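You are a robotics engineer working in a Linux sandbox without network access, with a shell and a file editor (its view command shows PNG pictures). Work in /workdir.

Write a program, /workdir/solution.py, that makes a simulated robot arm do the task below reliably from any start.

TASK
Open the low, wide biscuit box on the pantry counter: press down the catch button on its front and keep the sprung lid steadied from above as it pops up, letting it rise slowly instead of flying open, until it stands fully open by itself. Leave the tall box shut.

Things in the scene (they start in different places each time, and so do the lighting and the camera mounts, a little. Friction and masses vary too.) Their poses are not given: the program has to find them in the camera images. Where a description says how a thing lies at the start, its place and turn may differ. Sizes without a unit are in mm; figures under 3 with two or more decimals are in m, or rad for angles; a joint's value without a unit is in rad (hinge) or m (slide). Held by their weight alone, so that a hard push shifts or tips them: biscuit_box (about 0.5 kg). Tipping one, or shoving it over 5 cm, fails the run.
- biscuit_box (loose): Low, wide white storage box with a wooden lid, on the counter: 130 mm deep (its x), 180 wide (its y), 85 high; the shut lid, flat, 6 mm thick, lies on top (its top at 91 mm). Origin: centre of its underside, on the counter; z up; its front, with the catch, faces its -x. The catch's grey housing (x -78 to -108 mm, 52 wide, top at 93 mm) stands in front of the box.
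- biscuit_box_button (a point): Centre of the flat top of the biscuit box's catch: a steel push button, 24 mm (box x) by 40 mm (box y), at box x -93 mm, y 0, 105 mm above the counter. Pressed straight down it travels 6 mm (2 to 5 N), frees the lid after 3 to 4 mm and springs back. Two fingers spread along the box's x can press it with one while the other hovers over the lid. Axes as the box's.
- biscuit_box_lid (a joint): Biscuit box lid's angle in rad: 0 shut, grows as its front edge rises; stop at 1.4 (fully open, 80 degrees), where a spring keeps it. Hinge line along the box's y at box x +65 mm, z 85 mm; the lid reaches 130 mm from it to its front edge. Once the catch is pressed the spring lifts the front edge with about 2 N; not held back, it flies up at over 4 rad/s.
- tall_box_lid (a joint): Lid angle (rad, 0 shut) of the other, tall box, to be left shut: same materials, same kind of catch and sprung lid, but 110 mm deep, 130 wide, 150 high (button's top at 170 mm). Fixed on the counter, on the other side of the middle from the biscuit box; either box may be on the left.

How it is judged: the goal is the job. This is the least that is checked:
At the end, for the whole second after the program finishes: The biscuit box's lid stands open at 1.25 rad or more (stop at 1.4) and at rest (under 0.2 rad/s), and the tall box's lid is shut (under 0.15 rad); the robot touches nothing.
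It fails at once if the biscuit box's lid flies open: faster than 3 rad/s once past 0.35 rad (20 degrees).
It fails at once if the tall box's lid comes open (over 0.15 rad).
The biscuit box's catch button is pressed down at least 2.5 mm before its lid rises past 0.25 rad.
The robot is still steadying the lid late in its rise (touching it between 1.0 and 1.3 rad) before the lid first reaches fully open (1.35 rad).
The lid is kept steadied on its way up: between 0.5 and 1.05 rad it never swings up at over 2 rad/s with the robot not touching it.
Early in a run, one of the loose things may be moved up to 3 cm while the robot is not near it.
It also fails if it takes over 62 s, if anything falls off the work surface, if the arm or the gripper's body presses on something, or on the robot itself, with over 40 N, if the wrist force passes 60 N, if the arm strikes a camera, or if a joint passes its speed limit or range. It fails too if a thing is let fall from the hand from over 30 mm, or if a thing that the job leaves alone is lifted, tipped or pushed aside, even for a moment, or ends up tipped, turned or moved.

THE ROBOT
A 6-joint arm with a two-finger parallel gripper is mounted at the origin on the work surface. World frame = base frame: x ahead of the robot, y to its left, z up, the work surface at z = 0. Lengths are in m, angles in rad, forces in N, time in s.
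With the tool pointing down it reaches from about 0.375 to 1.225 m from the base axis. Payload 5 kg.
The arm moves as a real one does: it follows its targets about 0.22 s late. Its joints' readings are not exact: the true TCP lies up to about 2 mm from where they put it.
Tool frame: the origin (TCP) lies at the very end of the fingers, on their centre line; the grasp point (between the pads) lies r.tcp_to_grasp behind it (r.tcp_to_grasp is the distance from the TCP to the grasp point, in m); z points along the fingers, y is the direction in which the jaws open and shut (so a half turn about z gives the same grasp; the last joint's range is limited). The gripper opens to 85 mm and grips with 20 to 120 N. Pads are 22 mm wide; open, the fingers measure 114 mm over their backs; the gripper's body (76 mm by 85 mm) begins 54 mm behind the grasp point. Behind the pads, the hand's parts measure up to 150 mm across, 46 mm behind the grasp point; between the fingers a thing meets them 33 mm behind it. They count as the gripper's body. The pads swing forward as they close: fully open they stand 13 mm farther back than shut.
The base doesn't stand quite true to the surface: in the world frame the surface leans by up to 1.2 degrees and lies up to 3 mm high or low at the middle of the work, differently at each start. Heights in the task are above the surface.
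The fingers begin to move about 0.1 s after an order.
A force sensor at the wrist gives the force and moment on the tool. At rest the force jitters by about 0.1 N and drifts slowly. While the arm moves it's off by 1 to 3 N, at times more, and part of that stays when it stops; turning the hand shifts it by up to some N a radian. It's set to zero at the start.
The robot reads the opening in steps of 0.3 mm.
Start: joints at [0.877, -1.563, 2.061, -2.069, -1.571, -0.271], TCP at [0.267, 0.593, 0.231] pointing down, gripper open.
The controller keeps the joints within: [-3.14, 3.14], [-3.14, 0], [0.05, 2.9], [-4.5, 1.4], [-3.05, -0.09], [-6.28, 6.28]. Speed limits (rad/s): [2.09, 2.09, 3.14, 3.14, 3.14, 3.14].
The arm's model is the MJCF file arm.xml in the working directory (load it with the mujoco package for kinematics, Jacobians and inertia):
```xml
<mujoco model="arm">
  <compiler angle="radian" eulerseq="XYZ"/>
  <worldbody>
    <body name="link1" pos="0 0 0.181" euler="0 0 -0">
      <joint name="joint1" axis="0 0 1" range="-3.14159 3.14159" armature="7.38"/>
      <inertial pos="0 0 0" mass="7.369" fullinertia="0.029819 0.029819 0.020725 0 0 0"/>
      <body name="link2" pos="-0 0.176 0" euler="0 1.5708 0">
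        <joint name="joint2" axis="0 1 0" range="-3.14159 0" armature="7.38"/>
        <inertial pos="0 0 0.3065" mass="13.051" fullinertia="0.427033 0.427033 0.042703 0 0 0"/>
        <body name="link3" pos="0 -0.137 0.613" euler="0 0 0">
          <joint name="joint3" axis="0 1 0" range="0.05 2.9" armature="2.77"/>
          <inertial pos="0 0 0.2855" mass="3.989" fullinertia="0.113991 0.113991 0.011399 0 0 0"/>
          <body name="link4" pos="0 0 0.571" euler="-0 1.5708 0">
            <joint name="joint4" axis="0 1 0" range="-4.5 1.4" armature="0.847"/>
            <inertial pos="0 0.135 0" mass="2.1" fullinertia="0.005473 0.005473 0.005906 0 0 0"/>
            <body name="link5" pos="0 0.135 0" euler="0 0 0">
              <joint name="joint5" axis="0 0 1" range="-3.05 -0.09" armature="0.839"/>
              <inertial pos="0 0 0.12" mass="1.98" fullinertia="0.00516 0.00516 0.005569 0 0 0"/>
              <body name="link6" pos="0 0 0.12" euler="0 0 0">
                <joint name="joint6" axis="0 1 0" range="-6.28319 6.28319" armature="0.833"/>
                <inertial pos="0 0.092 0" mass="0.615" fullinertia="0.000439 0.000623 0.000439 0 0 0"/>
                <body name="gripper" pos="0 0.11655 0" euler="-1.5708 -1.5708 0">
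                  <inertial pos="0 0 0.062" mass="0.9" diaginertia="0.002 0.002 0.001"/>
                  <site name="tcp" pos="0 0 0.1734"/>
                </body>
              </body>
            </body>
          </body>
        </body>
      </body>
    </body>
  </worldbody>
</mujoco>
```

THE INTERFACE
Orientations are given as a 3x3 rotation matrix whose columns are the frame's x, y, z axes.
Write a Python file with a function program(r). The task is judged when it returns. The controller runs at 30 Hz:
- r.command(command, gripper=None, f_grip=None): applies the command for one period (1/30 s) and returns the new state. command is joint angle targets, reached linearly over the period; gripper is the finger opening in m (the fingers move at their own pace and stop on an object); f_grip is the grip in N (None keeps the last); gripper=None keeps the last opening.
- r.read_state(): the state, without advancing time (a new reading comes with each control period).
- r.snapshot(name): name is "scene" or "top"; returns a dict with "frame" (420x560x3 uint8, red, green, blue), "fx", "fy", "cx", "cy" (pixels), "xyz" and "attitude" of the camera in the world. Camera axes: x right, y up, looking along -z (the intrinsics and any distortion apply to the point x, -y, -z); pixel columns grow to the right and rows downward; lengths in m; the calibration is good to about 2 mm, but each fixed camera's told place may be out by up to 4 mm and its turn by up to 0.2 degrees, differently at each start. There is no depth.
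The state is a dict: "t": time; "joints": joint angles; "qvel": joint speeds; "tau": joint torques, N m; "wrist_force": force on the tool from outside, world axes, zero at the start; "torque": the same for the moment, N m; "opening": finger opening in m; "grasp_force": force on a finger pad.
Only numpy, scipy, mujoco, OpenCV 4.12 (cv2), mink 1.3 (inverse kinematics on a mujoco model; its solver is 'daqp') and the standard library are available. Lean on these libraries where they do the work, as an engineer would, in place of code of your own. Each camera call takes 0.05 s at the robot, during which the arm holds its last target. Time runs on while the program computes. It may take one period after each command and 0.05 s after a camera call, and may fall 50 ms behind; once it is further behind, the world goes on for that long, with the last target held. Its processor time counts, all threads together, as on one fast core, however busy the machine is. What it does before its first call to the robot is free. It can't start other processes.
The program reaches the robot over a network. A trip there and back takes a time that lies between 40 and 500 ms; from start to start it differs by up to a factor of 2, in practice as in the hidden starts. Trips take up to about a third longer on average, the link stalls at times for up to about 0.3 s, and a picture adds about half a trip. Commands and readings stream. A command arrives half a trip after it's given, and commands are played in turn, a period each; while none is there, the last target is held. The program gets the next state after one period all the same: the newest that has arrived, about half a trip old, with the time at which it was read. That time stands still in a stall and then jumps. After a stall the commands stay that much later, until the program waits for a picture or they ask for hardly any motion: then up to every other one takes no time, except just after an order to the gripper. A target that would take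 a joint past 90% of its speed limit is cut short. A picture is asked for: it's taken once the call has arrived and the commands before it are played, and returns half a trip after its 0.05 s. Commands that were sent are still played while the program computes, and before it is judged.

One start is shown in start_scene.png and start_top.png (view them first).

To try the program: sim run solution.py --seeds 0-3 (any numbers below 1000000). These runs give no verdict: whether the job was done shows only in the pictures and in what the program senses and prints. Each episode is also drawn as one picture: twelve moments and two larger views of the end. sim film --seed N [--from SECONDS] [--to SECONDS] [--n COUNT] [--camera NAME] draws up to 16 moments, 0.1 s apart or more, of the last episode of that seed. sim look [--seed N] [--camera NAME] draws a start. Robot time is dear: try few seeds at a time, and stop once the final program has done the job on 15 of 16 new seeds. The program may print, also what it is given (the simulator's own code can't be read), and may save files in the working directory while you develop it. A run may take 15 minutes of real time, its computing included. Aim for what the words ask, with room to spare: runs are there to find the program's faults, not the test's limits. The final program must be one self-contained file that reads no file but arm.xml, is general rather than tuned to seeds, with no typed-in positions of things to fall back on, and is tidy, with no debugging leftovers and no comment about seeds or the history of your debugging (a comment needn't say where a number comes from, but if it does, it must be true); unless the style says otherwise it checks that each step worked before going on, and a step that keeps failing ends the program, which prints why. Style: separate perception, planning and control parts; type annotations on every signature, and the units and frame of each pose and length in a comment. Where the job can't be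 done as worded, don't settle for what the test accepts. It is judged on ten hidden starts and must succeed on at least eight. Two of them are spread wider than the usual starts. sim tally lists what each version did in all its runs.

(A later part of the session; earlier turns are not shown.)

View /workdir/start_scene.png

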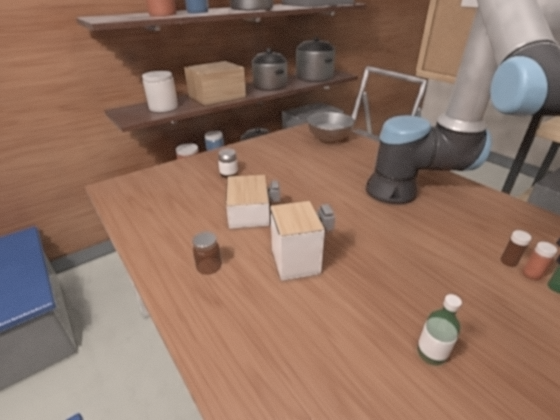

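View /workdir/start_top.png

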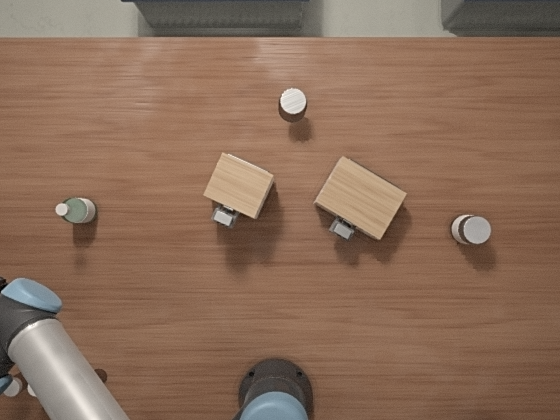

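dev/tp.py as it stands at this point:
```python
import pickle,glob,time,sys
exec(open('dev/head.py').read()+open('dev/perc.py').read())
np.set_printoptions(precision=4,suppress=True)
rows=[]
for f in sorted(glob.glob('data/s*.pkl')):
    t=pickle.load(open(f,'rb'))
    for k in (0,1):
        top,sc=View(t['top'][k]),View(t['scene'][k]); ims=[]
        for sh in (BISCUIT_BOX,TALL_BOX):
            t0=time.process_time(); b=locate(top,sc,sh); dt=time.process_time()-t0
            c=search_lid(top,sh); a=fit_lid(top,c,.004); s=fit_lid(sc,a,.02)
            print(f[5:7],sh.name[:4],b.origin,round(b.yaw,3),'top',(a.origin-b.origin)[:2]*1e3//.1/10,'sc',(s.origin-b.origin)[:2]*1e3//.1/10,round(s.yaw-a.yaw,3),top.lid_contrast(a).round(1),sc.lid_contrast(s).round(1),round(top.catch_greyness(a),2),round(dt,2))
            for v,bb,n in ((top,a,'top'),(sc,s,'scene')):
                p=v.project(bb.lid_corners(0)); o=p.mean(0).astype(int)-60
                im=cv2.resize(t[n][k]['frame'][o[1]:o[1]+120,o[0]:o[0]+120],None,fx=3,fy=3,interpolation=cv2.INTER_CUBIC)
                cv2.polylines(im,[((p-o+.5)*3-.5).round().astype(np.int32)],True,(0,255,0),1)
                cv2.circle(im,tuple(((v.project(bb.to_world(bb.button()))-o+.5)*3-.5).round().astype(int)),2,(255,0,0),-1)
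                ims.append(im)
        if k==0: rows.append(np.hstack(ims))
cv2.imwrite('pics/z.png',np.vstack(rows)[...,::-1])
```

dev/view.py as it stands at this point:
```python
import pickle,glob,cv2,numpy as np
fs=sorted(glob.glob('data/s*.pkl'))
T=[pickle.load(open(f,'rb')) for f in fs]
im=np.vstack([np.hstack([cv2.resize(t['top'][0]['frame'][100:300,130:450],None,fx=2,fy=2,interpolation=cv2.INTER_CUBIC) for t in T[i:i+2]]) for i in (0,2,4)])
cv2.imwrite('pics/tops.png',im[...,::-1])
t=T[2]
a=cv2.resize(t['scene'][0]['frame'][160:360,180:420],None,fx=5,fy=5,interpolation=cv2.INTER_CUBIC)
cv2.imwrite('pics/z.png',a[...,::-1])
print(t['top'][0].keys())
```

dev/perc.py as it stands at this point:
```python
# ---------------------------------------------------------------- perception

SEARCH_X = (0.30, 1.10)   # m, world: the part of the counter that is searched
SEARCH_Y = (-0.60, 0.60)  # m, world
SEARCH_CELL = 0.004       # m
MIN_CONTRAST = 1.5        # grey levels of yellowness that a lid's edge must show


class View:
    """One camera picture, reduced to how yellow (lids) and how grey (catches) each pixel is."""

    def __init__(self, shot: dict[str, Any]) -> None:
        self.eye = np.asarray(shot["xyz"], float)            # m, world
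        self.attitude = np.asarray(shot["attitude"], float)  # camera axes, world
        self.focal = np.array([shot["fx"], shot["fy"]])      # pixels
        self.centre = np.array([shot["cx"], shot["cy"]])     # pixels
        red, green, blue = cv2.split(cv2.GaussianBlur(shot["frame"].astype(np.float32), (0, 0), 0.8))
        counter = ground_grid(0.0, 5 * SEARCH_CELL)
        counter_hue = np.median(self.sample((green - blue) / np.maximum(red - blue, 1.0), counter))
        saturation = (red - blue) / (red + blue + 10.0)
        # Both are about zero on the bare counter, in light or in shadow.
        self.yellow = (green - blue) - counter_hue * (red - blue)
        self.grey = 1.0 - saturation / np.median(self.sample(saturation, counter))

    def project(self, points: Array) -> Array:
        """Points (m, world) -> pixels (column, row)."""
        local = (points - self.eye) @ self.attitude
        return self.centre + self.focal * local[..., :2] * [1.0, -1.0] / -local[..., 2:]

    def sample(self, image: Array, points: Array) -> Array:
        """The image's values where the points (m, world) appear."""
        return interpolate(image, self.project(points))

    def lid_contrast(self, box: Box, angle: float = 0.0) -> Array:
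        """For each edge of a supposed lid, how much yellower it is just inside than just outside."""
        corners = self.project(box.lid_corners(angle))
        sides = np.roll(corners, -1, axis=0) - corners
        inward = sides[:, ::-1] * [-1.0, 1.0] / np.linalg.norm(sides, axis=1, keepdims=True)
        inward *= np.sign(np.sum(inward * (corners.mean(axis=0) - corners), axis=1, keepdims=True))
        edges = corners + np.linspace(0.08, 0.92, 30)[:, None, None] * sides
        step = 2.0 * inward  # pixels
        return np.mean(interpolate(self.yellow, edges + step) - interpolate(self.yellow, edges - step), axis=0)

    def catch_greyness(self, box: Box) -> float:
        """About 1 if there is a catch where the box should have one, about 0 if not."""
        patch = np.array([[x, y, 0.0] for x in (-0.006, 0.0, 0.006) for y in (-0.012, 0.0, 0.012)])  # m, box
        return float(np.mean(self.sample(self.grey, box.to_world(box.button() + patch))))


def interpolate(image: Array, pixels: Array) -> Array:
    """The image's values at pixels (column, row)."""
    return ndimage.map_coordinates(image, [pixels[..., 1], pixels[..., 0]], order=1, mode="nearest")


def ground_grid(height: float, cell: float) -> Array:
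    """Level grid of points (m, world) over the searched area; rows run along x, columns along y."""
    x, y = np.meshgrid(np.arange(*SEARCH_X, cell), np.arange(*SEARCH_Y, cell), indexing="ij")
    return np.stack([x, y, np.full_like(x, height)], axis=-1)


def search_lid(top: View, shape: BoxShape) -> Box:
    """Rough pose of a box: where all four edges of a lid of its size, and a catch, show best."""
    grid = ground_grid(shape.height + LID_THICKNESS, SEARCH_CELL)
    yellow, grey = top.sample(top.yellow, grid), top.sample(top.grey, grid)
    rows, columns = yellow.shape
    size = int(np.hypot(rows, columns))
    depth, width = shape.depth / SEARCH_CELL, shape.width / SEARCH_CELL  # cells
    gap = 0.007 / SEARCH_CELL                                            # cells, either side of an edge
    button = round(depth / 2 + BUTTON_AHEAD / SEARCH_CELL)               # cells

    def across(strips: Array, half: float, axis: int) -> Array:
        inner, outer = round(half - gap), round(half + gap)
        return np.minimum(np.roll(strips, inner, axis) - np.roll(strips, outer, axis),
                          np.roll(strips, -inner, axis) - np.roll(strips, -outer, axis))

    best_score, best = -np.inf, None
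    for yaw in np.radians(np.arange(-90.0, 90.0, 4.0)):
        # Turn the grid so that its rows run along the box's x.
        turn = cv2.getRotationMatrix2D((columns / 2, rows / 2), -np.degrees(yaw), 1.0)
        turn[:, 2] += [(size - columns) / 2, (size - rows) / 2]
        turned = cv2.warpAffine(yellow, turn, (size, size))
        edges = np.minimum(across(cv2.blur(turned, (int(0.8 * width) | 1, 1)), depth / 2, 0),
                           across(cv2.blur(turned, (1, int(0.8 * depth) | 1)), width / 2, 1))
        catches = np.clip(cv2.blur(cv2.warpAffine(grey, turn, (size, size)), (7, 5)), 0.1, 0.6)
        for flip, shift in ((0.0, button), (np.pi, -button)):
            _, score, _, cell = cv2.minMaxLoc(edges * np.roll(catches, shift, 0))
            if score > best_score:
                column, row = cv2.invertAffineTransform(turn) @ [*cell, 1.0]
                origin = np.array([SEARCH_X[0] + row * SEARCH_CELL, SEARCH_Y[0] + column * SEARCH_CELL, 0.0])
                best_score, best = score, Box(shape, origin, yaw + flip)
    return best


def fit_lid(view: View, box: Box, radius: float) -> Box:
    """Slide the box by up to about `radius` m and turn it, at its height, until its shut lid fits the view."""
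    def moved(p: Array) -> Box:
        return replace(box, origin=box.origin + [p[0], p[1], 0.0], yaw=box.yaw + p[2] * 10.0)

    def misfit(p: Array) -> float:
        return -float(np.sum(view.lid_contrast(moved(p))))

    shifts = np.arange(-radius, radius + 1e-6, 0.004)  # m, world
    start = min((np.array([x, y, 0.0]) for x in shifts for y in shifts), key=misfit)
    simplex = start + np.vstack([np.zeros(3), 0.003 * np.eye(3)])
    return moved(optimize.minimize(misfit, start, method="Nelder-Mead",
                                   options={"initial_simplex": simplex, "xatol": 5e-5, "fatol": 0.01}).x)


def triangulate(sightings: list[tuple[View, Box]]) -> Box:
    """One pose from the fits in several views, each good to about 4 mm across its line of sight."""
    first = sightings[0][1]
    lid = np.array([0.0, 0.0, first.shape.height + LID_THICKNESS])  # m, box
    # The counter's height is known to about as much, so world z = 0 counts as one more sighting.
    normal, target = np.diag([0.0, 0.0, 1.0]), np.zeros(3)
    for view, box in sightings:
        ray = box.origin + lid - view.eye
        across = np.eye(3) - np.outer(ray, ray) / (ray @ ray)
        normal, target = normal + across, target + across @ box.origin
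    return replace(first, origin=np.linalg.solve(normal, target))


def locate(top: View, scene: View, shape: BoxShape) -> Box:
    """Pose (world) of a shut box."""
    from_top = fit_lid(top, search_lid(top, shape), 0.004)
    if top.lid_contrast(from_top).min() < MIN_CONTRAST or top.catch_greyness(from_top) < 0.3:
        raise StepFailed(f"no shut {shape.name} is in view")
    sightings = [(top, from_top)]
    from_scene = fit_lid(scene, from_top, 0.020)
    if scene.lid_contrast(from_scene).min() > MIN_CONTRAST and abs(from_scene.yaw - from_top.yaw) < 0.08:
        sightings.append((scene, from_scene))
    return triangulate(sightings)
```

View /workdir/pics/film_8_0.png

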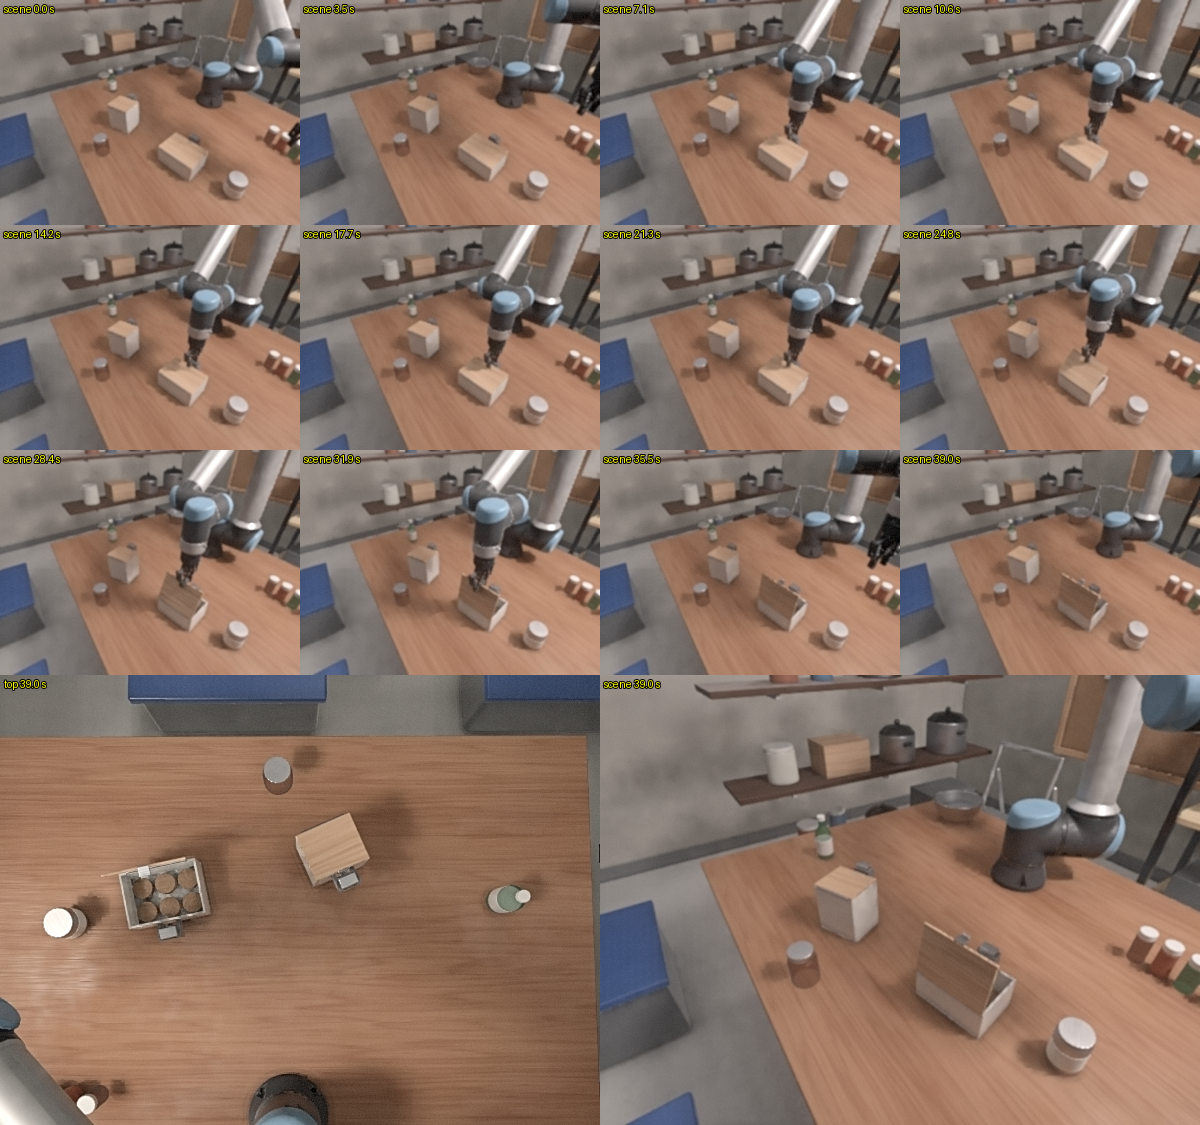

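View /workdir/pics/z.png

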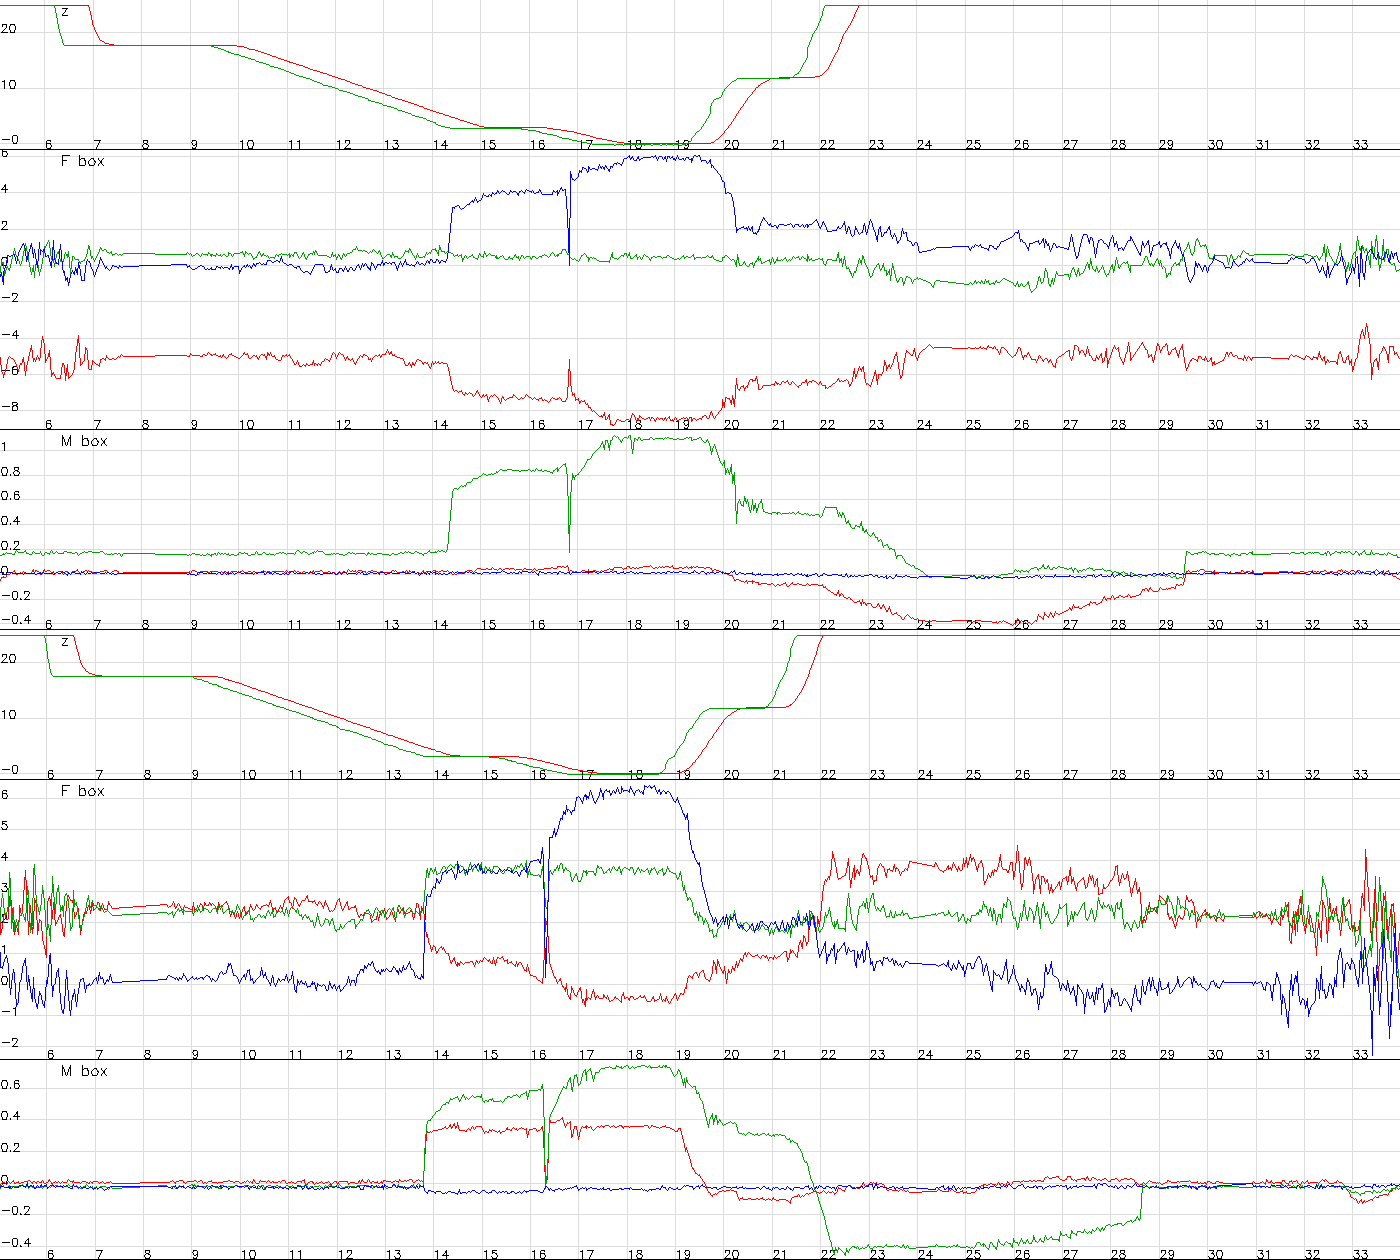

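```bash
cd /workdir; cat > dev/ta.py <<'E'
import pickle,glob,time,sys
exec(open('dev/head.py').read()+open('dev/perc.py').read())
np.set_printoptions(precision=1,suppress=True,linewidth=200)
rows=[]
for f in sys.argv[1:]:
    log,shots,notes=pickle.load(open(f,'rb')); box=Box(BISCUIT_BOX,*notes['box']); ims=[]
    for n,t,s in shots[2:]:
        v=View(s); A=np.arange(0,1.55,.1)
        print(n,t,np.array([v.lid_contrast(box,a)[1:].mean() for a in A]))
        o=v.project(box.to_world(np.array([0,0,.14]))).astype(int)-65
        ims.append(cv2.resize(s['frame'][o[1]:o[1]+130,o[0]:o[0]+130],None,fx=4,fy=4,interpolation=cv2.INTER_CUBIC))
    rows+=[np.hstack(ims[:3]),np.hstack(ims[3:6])]
cv2.imwrite('pics/z.png',np.vstack(rows)[...,::-1])
E
python dev/ta.py logs/*.pkl
```

View /workdir/pics/z.png

```text
scene 8.3333 [1.9 2.1 1.6 1.1 0.8 0.6 0.5 0.4 0.4 0.3 0.3 0.3 0.4 0.7 0.4 0.1]
top 8.8833 [ 1.2  1.3  1.3  1.1  1.   0.8  0.7  0.8  0.8  0.7  0.8  0.9  0.4 -0.2  2.   0.3]
scene 25.0 [0.6 0.7 0.7 0.9 1.1 1.4 1.7 1.7 1.5 1.2 0.9 0.6 0.4 0.4 0.3 0.3]
scene 31.625 [0.2 0.5 0.6 0.3 0.2 0.1 0.1 0.  0.  0.  0.1 0.2 0.5 0.5 0.1 0. ]
top 36.875 [ 1.5  1.4  1.2  0.8  0.6  0.5  0.4  0.3  0.3  0.4  0.3  0.  -0.2 -0.6  1.1  0.1]
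scene 37.5 [ 0.2  0.6  0.6  0.3  0.2  0.1  0.1  0.1  0.1  0.1  0.1  0.2  0.6  0.8  0.1 -0. ]
scene 7.9083 [ 5.8  4.   1.9  0.9  0.6  0.5  0.4  0.3  0.2  0.3  0.2  0.2  0.3  0.1 -0.1 -0.2]
top 8.4 [ 3.2  3.1  3.   2.9  2.8  2.6  2.5  2.4  2.1  1.7  1.7  1.8  0.6 -2.1  1.3  0.1]
scene 24.3083 [1.1 1.  1.1 1.7 2.4 3.2 4.  4.  2.8 1.9 1.5 1.3 1.1 0.8 0.4 0.1]
scene 30.9 [0.8 0.6 0.4 0.3 0.3 0.4 0.4 0.4 0.4 0.5 0.5 0.5 0.7 1.6 2.  0.8]
top 36.0417 [ 1.4  1.2  1.1  1.   0.8  0.6  0.4  0.2  0.6  0.5  0.2 -0.1  0.1  1.3  0.8 -0.4]
scene 36.5667 [0.7 0.5 0.4 0.3 0.2 0.2 0.2 0.2 0.1 0.2 0.3 0.4 0.9 2.2 3.1 1.5]
```

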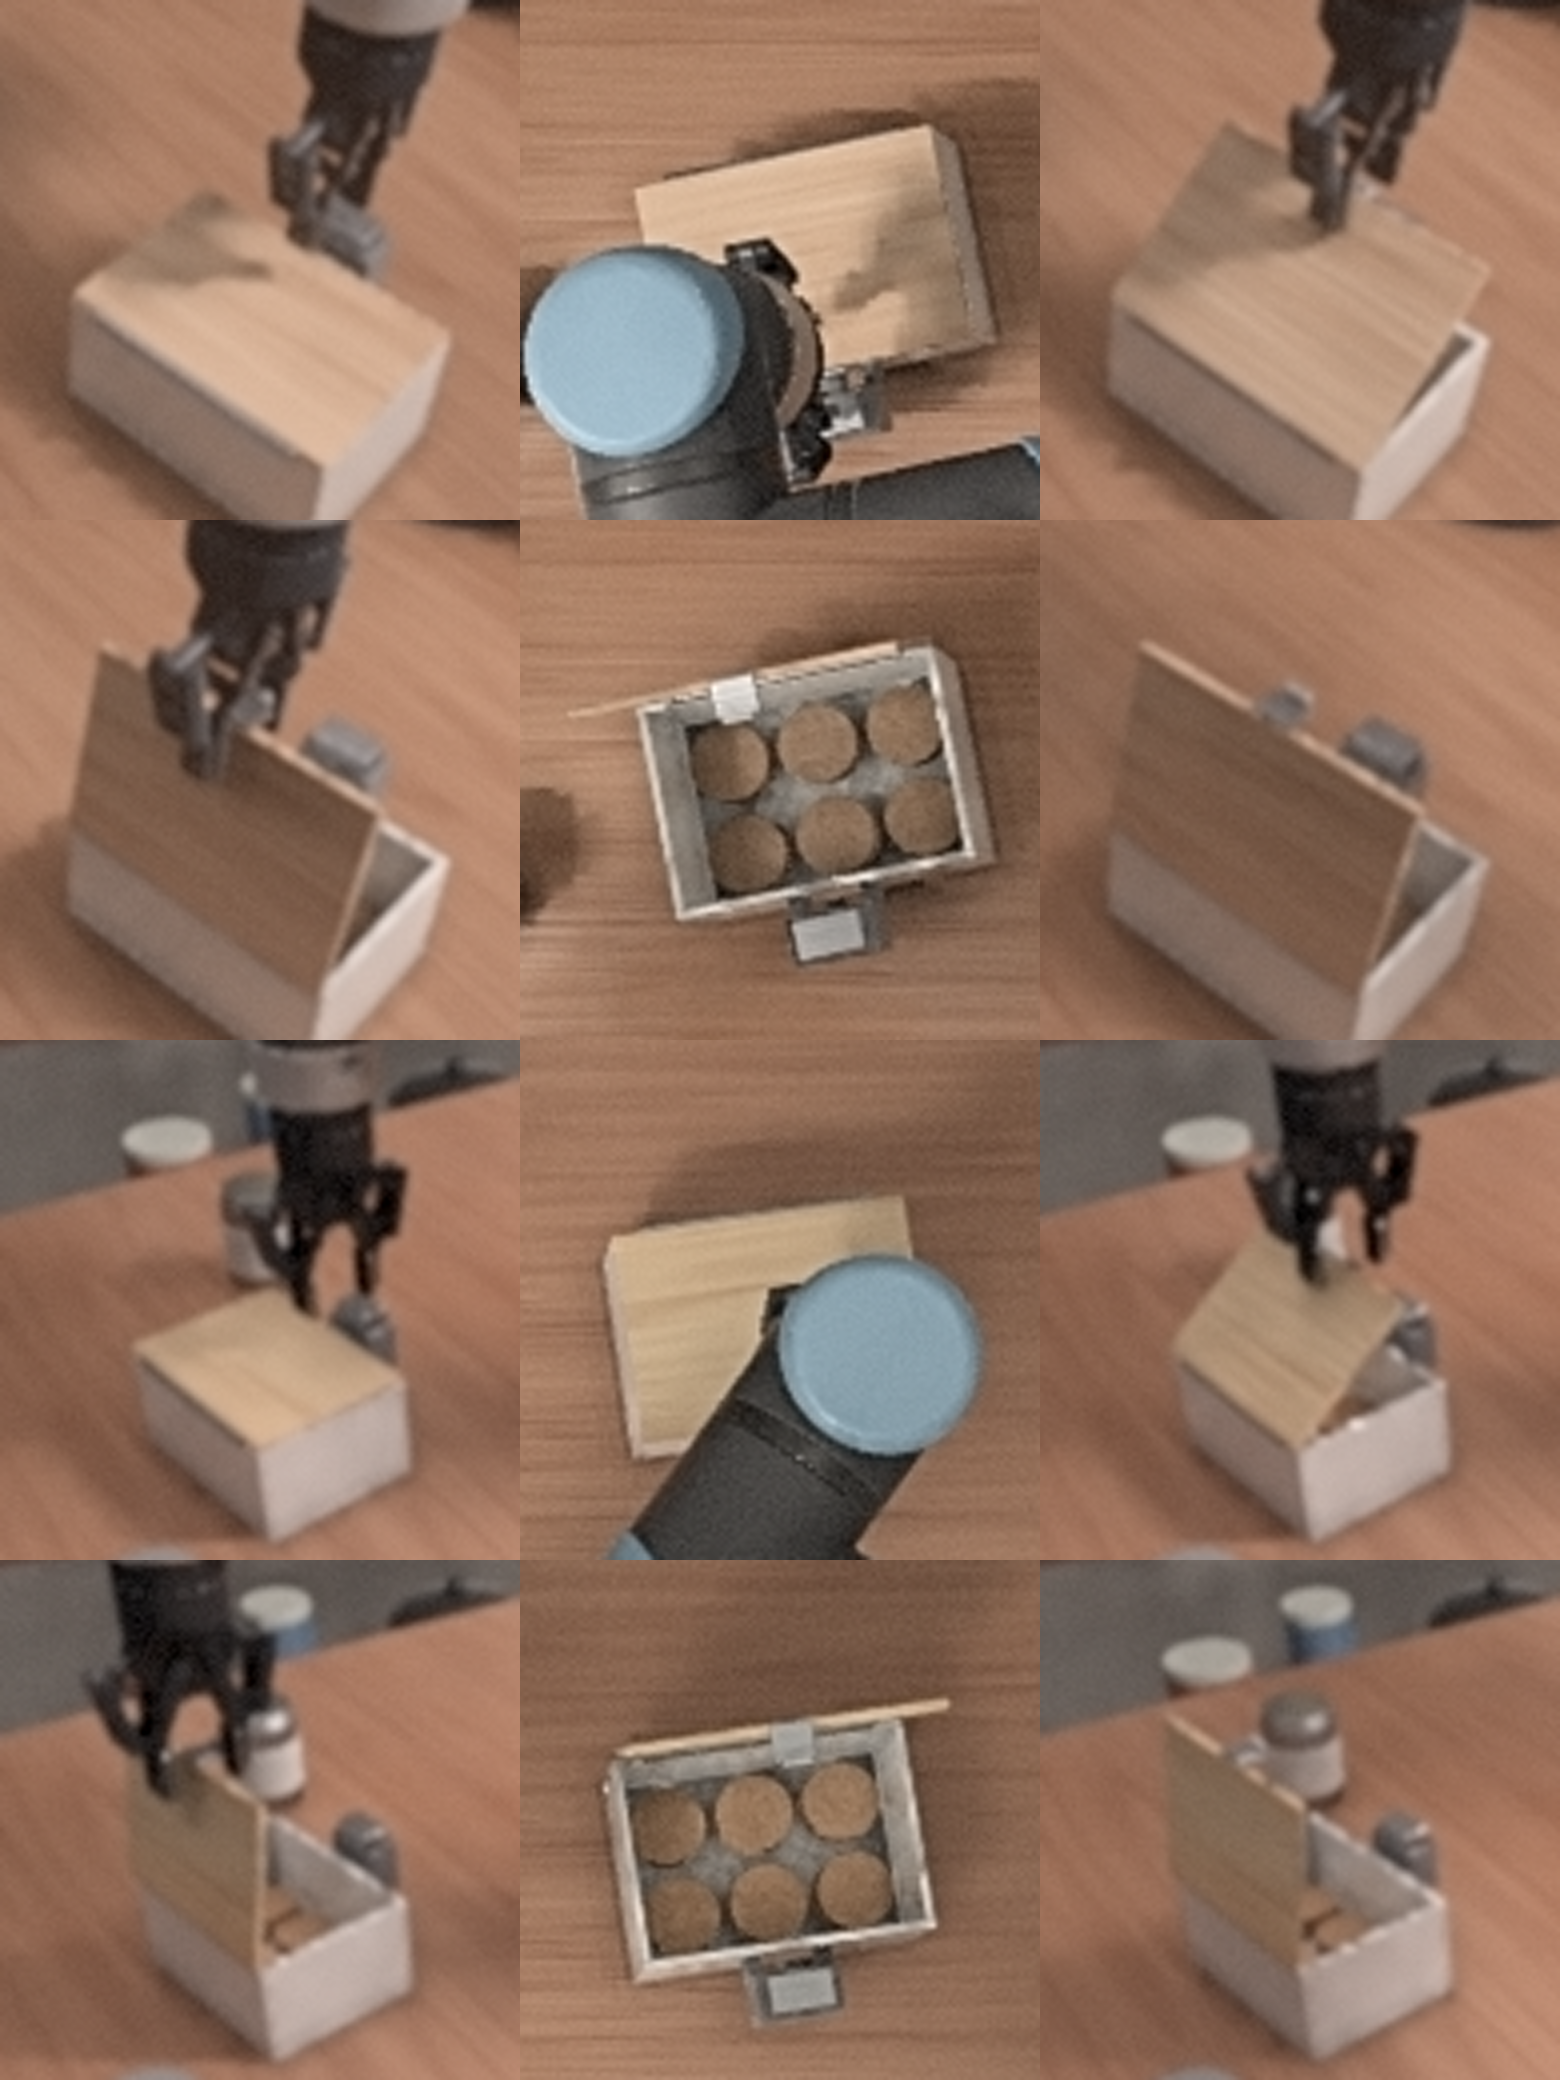

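```bash
cd /workdir; python - <<'E'
h=open('dev/head.py').read(); p=open('dev/perc.py').read()
p=p.replace("MIN_CONTRAST = 1.5 ","MIN_CONTRAST = 1.0 ")
p=p.replace('''        # Both are about zero on the bare counter, in light or in shadow.
        self.yellow = (green - blue) - counter_hue * (red - blue)
''','''        # Both are near zero on the bare counter, in light or in shadow.
        self.yellow = (green - blue) - 0.85 * counter_hue * (red - blue)
''')
p+='''def same_pose(a: Box, b: Box) -> bool:
    return bool(np.linalg.norm((a.origin - b.origin)[:2]) < 0.004 and abs(a.yaw - b.yaw) < 0.04)


def has_moved(before: View, after: View, box: Box) -> bool:
    """Whether a shut box lies differently in two pictures from one camera."""
    return not same_pose(fit_lid(before, box, 0.040), fit_lid(after, box, 0.040))


def lid_angle(scene: View, box: Box) -> float:
    """The lid angle (rad) at which the lid's three free edges show best."""
    angles = np.arange(0.0, 1.0, 0.05)
    return float(max(angles, key=lambda angle: scene.lid_contrast(box, angle)[1:].sum()))


def is_shut(top: View, box: Box) -> bool:
    return bool(top.lid_contrast(fit_lid(top, box, 0.008)).min() > MIN_CONTRAST)


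def stands_open(top: View, box: Box) -> bool:
    """Whether the box's grey inside shows from above, from its front to well past its middle."""
    x, y = np.meshgrid(np.linspace(-0.45, 0.25, 30) * box.shape.depth,
                       np.linspace(-0.45, 0.45, 40) * box.shape.width, indexing="ij")
    mouth = np.stack([x, y, np.full_like(x, box.shape.height)], axis=-1)  # m, box
    strips = top.sample(top.grey, box.to_world(mouth)).reshape(3, -1)
    return bool(np.percentile(strips, 85, axis=1).min() > 0.55)


'''
rest='''# ---------------------------------------------------------------- planning

UP = np.array([0.0, 0.0, 1.0])  # world
JAW_GAP = 0.050         # m, between the pads while pressing and steadying
JAW_MAX = 0.085         # m
PAD_THICKNESS = 0.007   # m, along tool y
PAD_SETBACK = 0.002     # m, how far the fingers' ends lie behind the TCP at JAW_GAP, along tool z
TRAVEL_HEIGHT = 0.33    # m, world z of the TCP that clears the boxes, an open lid and the jars
HOVER = 0.014           # m, above the button as seen; more than the error in its height
PRESS_DEPTHS = (0.0050, 0.0056)  # m, for each try: past the catch's release, short of the button's stop
LOOK_ANGLE = 0.55       # rad, lid angle at which the camera confirms that the lid is following
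END_ANGLE = LID_STOP + 0.10  # rad, the finger goes on to here so that the lid is left on its stop


@dataclass(frozen=True)
class Pose:
    position: Array  # m, TCP, world
    axes: Array      # tool axes as columns, world

    def at_height(self, z: float) -> Pose:
        """The same pose at world z (m)."""
        return replace(self, position=np.array([*self.position[:2], z]))

    def towards(self, goal: Pose, share: float) -> Pose:
        """The pose a share of the way along the straight path to the goal."""
        turn = Rotation.from_matrix(goal.axes @ self.axes.T).as_rotvec()
        return Pose(self.position + share * (goal.position - self.position),
                    Rotation.from_rotvec(share * turn).as_matrix() @ self.axes)


@dataclass(frozen=True)
class OpeningPlan:
    """Tool poses (world) with the hand pointing down and the jaws spread along the box's x.

    The front finger presses the button while the rear one hovers over the lid. The rear finger's
    end then follows the arc of one spot of the lid, whose edge rises freely between the fingers.
    """
    box: Box
    axes: Array  # tool axes as columns, world

    @staticmethod
    def for_box(box: Box, near: Pose) -> OpeningPlan:
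        """Of the two equivalent turns of the hand, takes the one closer to `near`."""
        options = [np.column_stack([np.cross(y, -UP), y, -UP]) for y in (box.axes[:, 0], -box.axes[:, 0])]
        return OpeningPlan(box, max(options, key=lambda axes: np.trace(axes.T @ near.axes)))

    def over_button(self, height: float) -> Pose:
        """The front finger's end `height` m above the middle of the unpressed button."""
        offset = [(JAW_GAP + PAD_THICKNESS) / 2, 0.0, height - PAD_SETBACK]  # m, box
        return Pose(self.box.to_world(self.box.button() + offset), self.axes)

    def on_lid(self, angle: float) -> Pose:
        """The rear finger's inner edge holding the lid at `angle` rad."""
        reach = self.box.shape.depth + BUTTON_AHEAD - PAD_THICKNESS / 2 - JAW_GAP  # m, from the hinge
        offset = [-JAW_GAP / 2, 0.0, -PAD_SETBACK]                                 # m, box
        return Pose(self.box.to_world(self.box.lid_point(angle, reach) + offset), self.axes)

    def angle_at(self, tcp: Array) -> float:
        """The lid angle (rad) that the rear finger allows with the TCP here (m, world)."""
        return float(optimize.minimize_scalar(lambda angle: np.linalg.norm(self.on_lid(angle).position - tcp),
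                                              bounds=(0.0, END_ANGLE), method="bounded").x)

    def with_touch(self, z: float) -> OpeningPlan:
        """The plan corrected for the button having been felt with the TCP at world z (m)."""
        error = z - self.over_button(0.0).position[2]
        return replace(self, box=replace(self.box, origin=self.box.origin + error * UP))


# ---------------------------------------------------------------- control

PERIOD = 1.0 / 30.0   # s
TRAVEL_SPEED = 0.30   # m/s, mean
TURN_SPEED = 0.8      # rad/s, mean
LID_SPEED = 0.22      # rad/s, mean
PROBE_SPEED = 0.003   # m/s
PROBE_LEAD = 0.003    # m, the most that a probing target may be ahead of the newest reading
TOUCH_FORCE = 1.3     # N, less than the button needs to start moving
PRESS_LIMIT = 10.0    # N, about what would rock the box
LID_MOMENT = 0.07     # N m at the wrist, less than the lid gives while it leans on the finger
LAST_TRY_BY = 38.0    # s, no time is left to finish a try begun later


class Arm:
    """Streams tool poses (world) to the robot and keeps its newest state."""

    def __init__(self, robot: Any) -> None:
        self.robot = robot
        model = mujoco.MjModel.from_xml_path("arm.xml")
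        self.solver, self.reader = mink.Configuration(model), mink.Configuration(model)
        self.task = mink.FrameTask("tcp", "site", position_cost=1.0, orientation_cost=1.0)
        self.state = robot.read_state()
        self.readings = [self.state]
        self.solver.update(self.state["joints"])
        self.target = self.pose_in(self.state)

    def pose_in(self, state: dict[str, Any]) -> Pose:
        self.reader.update(state["joints"])
        tcp = self.reader.get_transform_frame_to_world("tcp", "site")
        return Pose(tcp.translation().copy(), tcp.rotation().as_matrix())

    def height(self) -> float:
        """Measured world z (m) of the TCP."""
        return float(self.pose_in(self.state).position[2])

    def recent(self, key: str) -> Array:
        """Median of the last few readings of a state entry."""
        return np.median([state[key] for state in self.readings[-7:]], axis=0)

    def step(self, pose: Pose, jaws: float | None = None) -> None:
        """Command a pose, and perhaps a jaw opening (m), for one period."""
        self.task.set_target(mink.SE3.from_rotation_and_translation(mink.SO3.from_matrix(pose.axes), pose.position))
        for _ in range(3):
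            self.solver.integrate_inplace(mink.solve_ik(self.solver, [self.task], 1.0, "daqp", damping=1e-9), 1.0)
        if np.linalg.norm(self.task.compute_error(self.solver)) > 1e-3:
            raise StepFailed(f"the arm cannot reach {pose.position.round(3)}")
        self.target = pose
        self.state = self.robot.command(self.solver.q.copy(), gripper=jaws)
        self.readings.append(self.state)

    def follow(self, path: Callable[[float], Pose], duration: float) -> None:
        """Run along a path, given for shares 0 to 1, in `duration` s with a soft start and stop."""
        for u in np.linspace(0.0, 1.0, int(duration / PERIOD) + 2)[1:]:
            self.step(path(u * u * (3.0 - 2.0 * u)))

    def move(self, goal: Pose, speed: float = TRAVEL_SPEED) -> None:
        """Go straight to a pose at a mean speed in m/s."""
        start = self.target
        distance = np.linalg.norm(goal.position - start.position)
        turn = Rotation.from_matrix(goal.axes @ start.axes.T).magnitude()
        self.follow(lambda share: start.towards(goal, share), max(distance / speed, turn / TURN_SPEED, 0.6))

    def travel(self, goal: Pose) -> None:
        """Go up, across above everything, and down to a pose."""
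        self.move(self.target.at_height(TRAVEL_HEIGHT), TRAVEL_SPEED / 2)
        self.move(goal.at_height(TRAVEL_HEIGHT))
        if goal.position[2] < TRAVEL_HEIGHT:
            self.move(goal, TRAVEL_SPEED / 2)
        self.settle()

    def hold(self, duration: float) -> None:
        """Stay on the target for `duration` s."""
        for _ in range(round(duration / PERIOD)):
            self.step(self.target)

    def settle(self) -> None:
        """Wait until the readings show the arm at its target."""
        for _ in range(round(3.0 / PERIOD)):
            self.step(self.target)
            if np.linalg.norm(self.pose_in(self.state).position - self.target.position) < 0.0006:
                return
        raise StepFailed("the arm did not arrive at its target")

    def set_jaws(self, gap: float, duration: float) -> None:
        """Bring the jaws' opening to `gap` m over `duration` s."""
        for jaws in np.linspace(self.state["opening"], gap, round(duration / PERIOD) + 1)[1:]:
            self.step(self.target, float(np.clip(jaws, 0.0, JAW_MAX)))

    def await_jaws(self, gap: float) -> None:
        """Wait until the jaws' opening reads `gap` m."""
        for _ in range(round(2.0 / PERIOD)):
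            if abs(self.state["opening"] - gap) < 0.002:
                return
            self.step(self.target)
        raise StepFailed(f"the jaws stand at {self.state['opening']:.3f} m, not {gap:.3f} m")

    def look(self, camera: str) -> View:
        return View(self.robot.snapshot(camera))


def survey(arm: Arm) -> tuple[Box, Box, View]:
    """Poses (world) of the biscuit box and the tall box, and the scene picture taken first."""
    for tries_left in (2, 1, 0):
        scene, top = arm.look("scene"), arm.look("top")
        try:
            biscuit_box, tall_box = locate(top, scene, BISCUIT_BOX), locate(top, scene, TALL_BOX)
            if np.linalg.norm(biscuit_box.origin - tall_box.origin) < TALL_BOX.width:
                raise StepFailed("the two boxes cannot be told apart")
            return biscuit_box, tall_box, scene
        except StepFailed:
            if not tries_left:
                raise


def approach(arm: Arm, lookout: Pose) -> tuple[OpeningPlan, Box]:
    """Find the boxes and hover over the button, starting over if the box is moved meanwhile."""
    previous = None
    for _ in range(3):
        box, tall_box, scene = survey(arm)
        plan = OpeningPlan.for_box(box, lookout)
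        arm.set_jaws(JAW_GAP, PERIOD)
        arm.travel(plan.over_button(HOVER))
        arm.await_jaws(JAW_GAP)
        seen_twice = previous is not None and same_pose(previous, box)
        if seen_twice or not has_moved(scene, arm.look("scene"), box):
            return plan, tall_box
        print("The biscuit box has moved; looking again.")
        previous = box
        arm.travel(lookout)
    raise StepFailed("the biscuit box keeps moving")


def feel_button(arm: Arm, plan: OpeningPlan) -> tuple[float, float]:
    """Creep down onto the button: the TCP's world z (m) at the touch, and the free reading of force z (N)."""
    lowest = plan.over_button(-0.011).position[2]  # m, world; lower still, the fingers would meet the box
    arm.hold(0.3)
    free = arm.recent("wrist_force")[2]
    untouched = arm.height()
    while untouched > lowest + 0.0005:
        z = max(arm.target.position[2] - PROBE_SPEED * PERIOD, arm.height() - PROBE_LEAD, lowest)
        arm.step(arm.target.at_height(z))
        if arm.state["t"] > LAST_TRY_BY + 8.0:
            break
        if arm.state["wrist_force"][2] - free < TOUCH_FORCE:
            untouched = arm.height()
            continue
        touch = (untouched + arm.height()) / 2
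        arm.settle()
        arm.hold(0.2)
        if arm.recent("wrist_force")[2] - free > 1.5 * TOUCH_FORCE:
            return touch, free
    raise StepFailed("the finger did not find the button")


def press(arm: Arm, plan: OpeningPlan, depth: float, free: float) -> None:
    """Push the button `depth` m down, or until force z is PRESS_LIMIT over its `free` reading (N)."""
    bottom = plan.over_button(-depth).position[2]  # m, world
    for _ in range(round((depth / PROBE_SPEED + 2.0) / PERIOD)):
        arm.step(arm.target.at_height(max(arm.target.position[2] - PROBE_SPEED * PERIOD, bottom)))
        if arm.state["wrist_force"][2] - free > PRESS_LIMIT:
            return
        if arm.height() < bottom + 0.0004:
            break
    arm.hold(0.3)


def let_rise(arm: Arm, plan: OpeningPlan, start: float, end: float) -> None:
    """Lead the lid from one angle to another (rad)."""
    arm.follow(lambda share: plan.on_lid(start + share * (end - start)), (end - start) / LID_SPEED)
    arm.settle()


def free_lid(arm: Arm, plan: OpeningPlan) -> OpeningPlan:
    """Press the catch until the lid is seen to follow the finger up to LOOK_ANGLE."""
    off_button = 0.2  # rad, lid angle at which the front finger has left the button
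    for depth in PRESS_DEPTHS:
        touch, free = feel_button(arm, plan)
        felt = plan.with_touch(touch)
        press(arm, felt, depth, free)
        arm.move(felt.on_lid(off_button), 0.015)
        let_rise(arm, felt, off_button, LOOK_ANGLE)
        if lid_angle(arm.look("scene"), plan.box) > LOOK_ANGLE / 2:
            return felt
        print("The lid did not come up after the press.")
        if arm.state["t"] > LAST_TRY_BY:
            break
        arm.follow(lambda share: felt.on_lid(LOOK_ANGLE + share * (off_button - LOOK_ANGLE)), 1.0)
        arm.move(felt.over_button(HOVER / 2), 0.015)
        arm.settle()
    raise StepFailed("the catch does not free the lid")


def steady_to_stop(arm: Arm, plan: OpeningPlan) -> float:
    """Lead the lid onto its stop and let go; returns the angle (rad) up to which it leant on the finger."""
    first = len(arm.readings)
    let_rise(arm, plan, LOOK_ANGLE, END_ANGLE)
    rise = arm.readings[first:]
    arm.set_jaws(JAW_MAX, 0.7)
    arm.await_jaws(JAW_MAX)
    free = arm.recent("torque")
    leaning = [state for state in rise if np.linalg.norm(state["torque"] - free) > LID_MOMENT]
    return plan.angle_at(arm.pose_in(leaning[-1]).position) if leaning else LOOK_ANGLE


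def open_biscuit_box(arm: Arm) -> None:
    lookout = arm.target.at_height(TRAVEL_HEIGHT)  # above the start, out of both cameras' way
    plan, tall_box = approach(arm, lookout)
    plan = free_lid(arm, plan)
    steadied = steady_to_stop(arm, plan)
    arm.travel(lookout)
    top = arm.look("top")
    if not stands_open(top, plan.box):
        raise StepFailed("the biscuit box's lid does not look fully open")
    if not is_shut(top, tall_box):
        raise StepFailed("the tall box does not look shut")
    if steadied < LID_STOP - 0.2:
        raise StepFailed(f"the lid is open, but was felt on the finger only up to {steadied:.2f} rad")
    print(f"The biscuit box stands open; its lid was felt on the finger up to {steadied:.2f} rad.")


def program(r: Any) -> None:
    try:
        open_biscuit_box(Arm(r))
    except StepFailed as failure:
        print(f"Stopped: {failure}.")
'''
open('solution.py','w').write(h+p+rest)
E
cat > dev/tq.py <<'E'
import pickle,glob,sys; sys.path.insert(0,'.')
from solution import *
np.set_printoptions(precision=2,suppress=True,linewidth=200)
rng=np.random.default_rng(0)
for f in sorted(glob.glob('data/s*.pkl')):
    t=pickle.load(open(f,'rb')); ref=None; out=[]
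    for gain in ([1,1,1],[.55]*3,[1.25]*3,[1.08,1,.88],[.92,1,1.1],[1,.93,1],[1,1.06,1]):
        V=[View({**t[n][0],'frame':np.clip(t[n][0]['frame']*np.array(gain)+rng.normal(0,2,(420,560,3)),0,255).astype(np.uint8)}) for n in ('top','scene')]
        try:
            b=locate(*V,BISCUIT_BOX); c=locate(*V,TALL_BOX); ref=ref or b
            out.append(f"{np.linalg.norm(b.origin-ref.origin)*1e3:.1f}mm c{V[0].lid_contrast(fit_lid(V[0],b,.008)).min():.1f} w{V[0].lid_contrast(fit_lid(V[0],replace(c,shape=BISCUIT_BOX),.03)).min():.1f} {int(stands_open(V[0],b))}")
        except StepFailed as e: out.append(str(e))
    print(ref.origin*1e3,' | '.join(out))
for f in glob.glob('logs/*.pkl'):
    log,shots,notes=pickle.load(open(f,'rb')); box=Box(BISCUIT_BOX,*notes['box']); V=[View(s) for n,t,s in shots]
    print(has_moved(V[1],V[2],box),lid_angle(V[2],box),lid_angle(V[4],box),stands_open(V[6],box),is_shut(V[6],box))
E
python dev/tq.py
```

```text
[ 624.2  -195.61   -1.53] 0.0mm c6.8 w-0.3 0 | 1.4mm c3.6 w0.0 0 | 1.1mm c8.3 w0.8 0 | 1.7mm c7.6 w-0.4 0 | 1.1mm c4.8 w0.2 0 | 3.4mm c3.2 w0.3 0 | 0.7mm c7.3 w-0.1 0
[549.12 256.82   1.22] 0.0mm c4.4 w0.1 0 | 1.6mm c2.6 w-0.1 0 | 0.7mm c5.4 w-0.3 0 | 0.7mm c6.8 w0.1 0 | 2.5mm c2.2 w-0.2 0 | 6.8mm c1.6 w0.2 0 | 1.2mm c7.2 w-0.4 0
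[523.12 288.     4.57] 0.0mm c2.9 w0.2 0 | 8.9mm c1.5 w0.3 0 | 0.1mm c3.5 w-0.4 0 | 1.0mm c4.6 w-0.3 0 | no shut tall box is in view | no shut biscuit box is in view | 1.4mm c5.3 w0.3 0
[ 529.65 -243.03   -2.08] 0.0mm c4.9 w0.1 0 | 1.8mm c2.7 w0.1 0 | 1.9mm c6.2 w-0.1 0 | 2.8mm c6.2 w0.3 0 | 3.0mm c2.4 w0.5 0 | 8.6mm c2.0 w-0.3 0 | 2.6mm c6.9 w-0.1 0
[ 476.95 -228.85   -1.51] 0.0mm c4.9 w0.0 0 | 0.6mm c2.7 w0.1 0 | 0.6mm c6.1 w-0.2 0 | 0.9mm c6.4 w-0.2 0 | 3.5mm c2.9 w0.8 0 | no shut biscuit box is in view | 1.8mm c7.2 w-0.3 0
[590.15 306.67  -0.57] 0.0mm c3.4 w0.4 0 | 1.3mm c1.8 w0.5 0 | 0.8mm c3.5 w0.2 0 | no shut biscuit box is in view | 2.1mm c2.3 w-0.0 0 | 2.3mm c2.0 w-0.1 0 | 1.9mm c1.5 w-0.2 0
False 0.0 0.65 False False
False 0.05 0.65 True False
```

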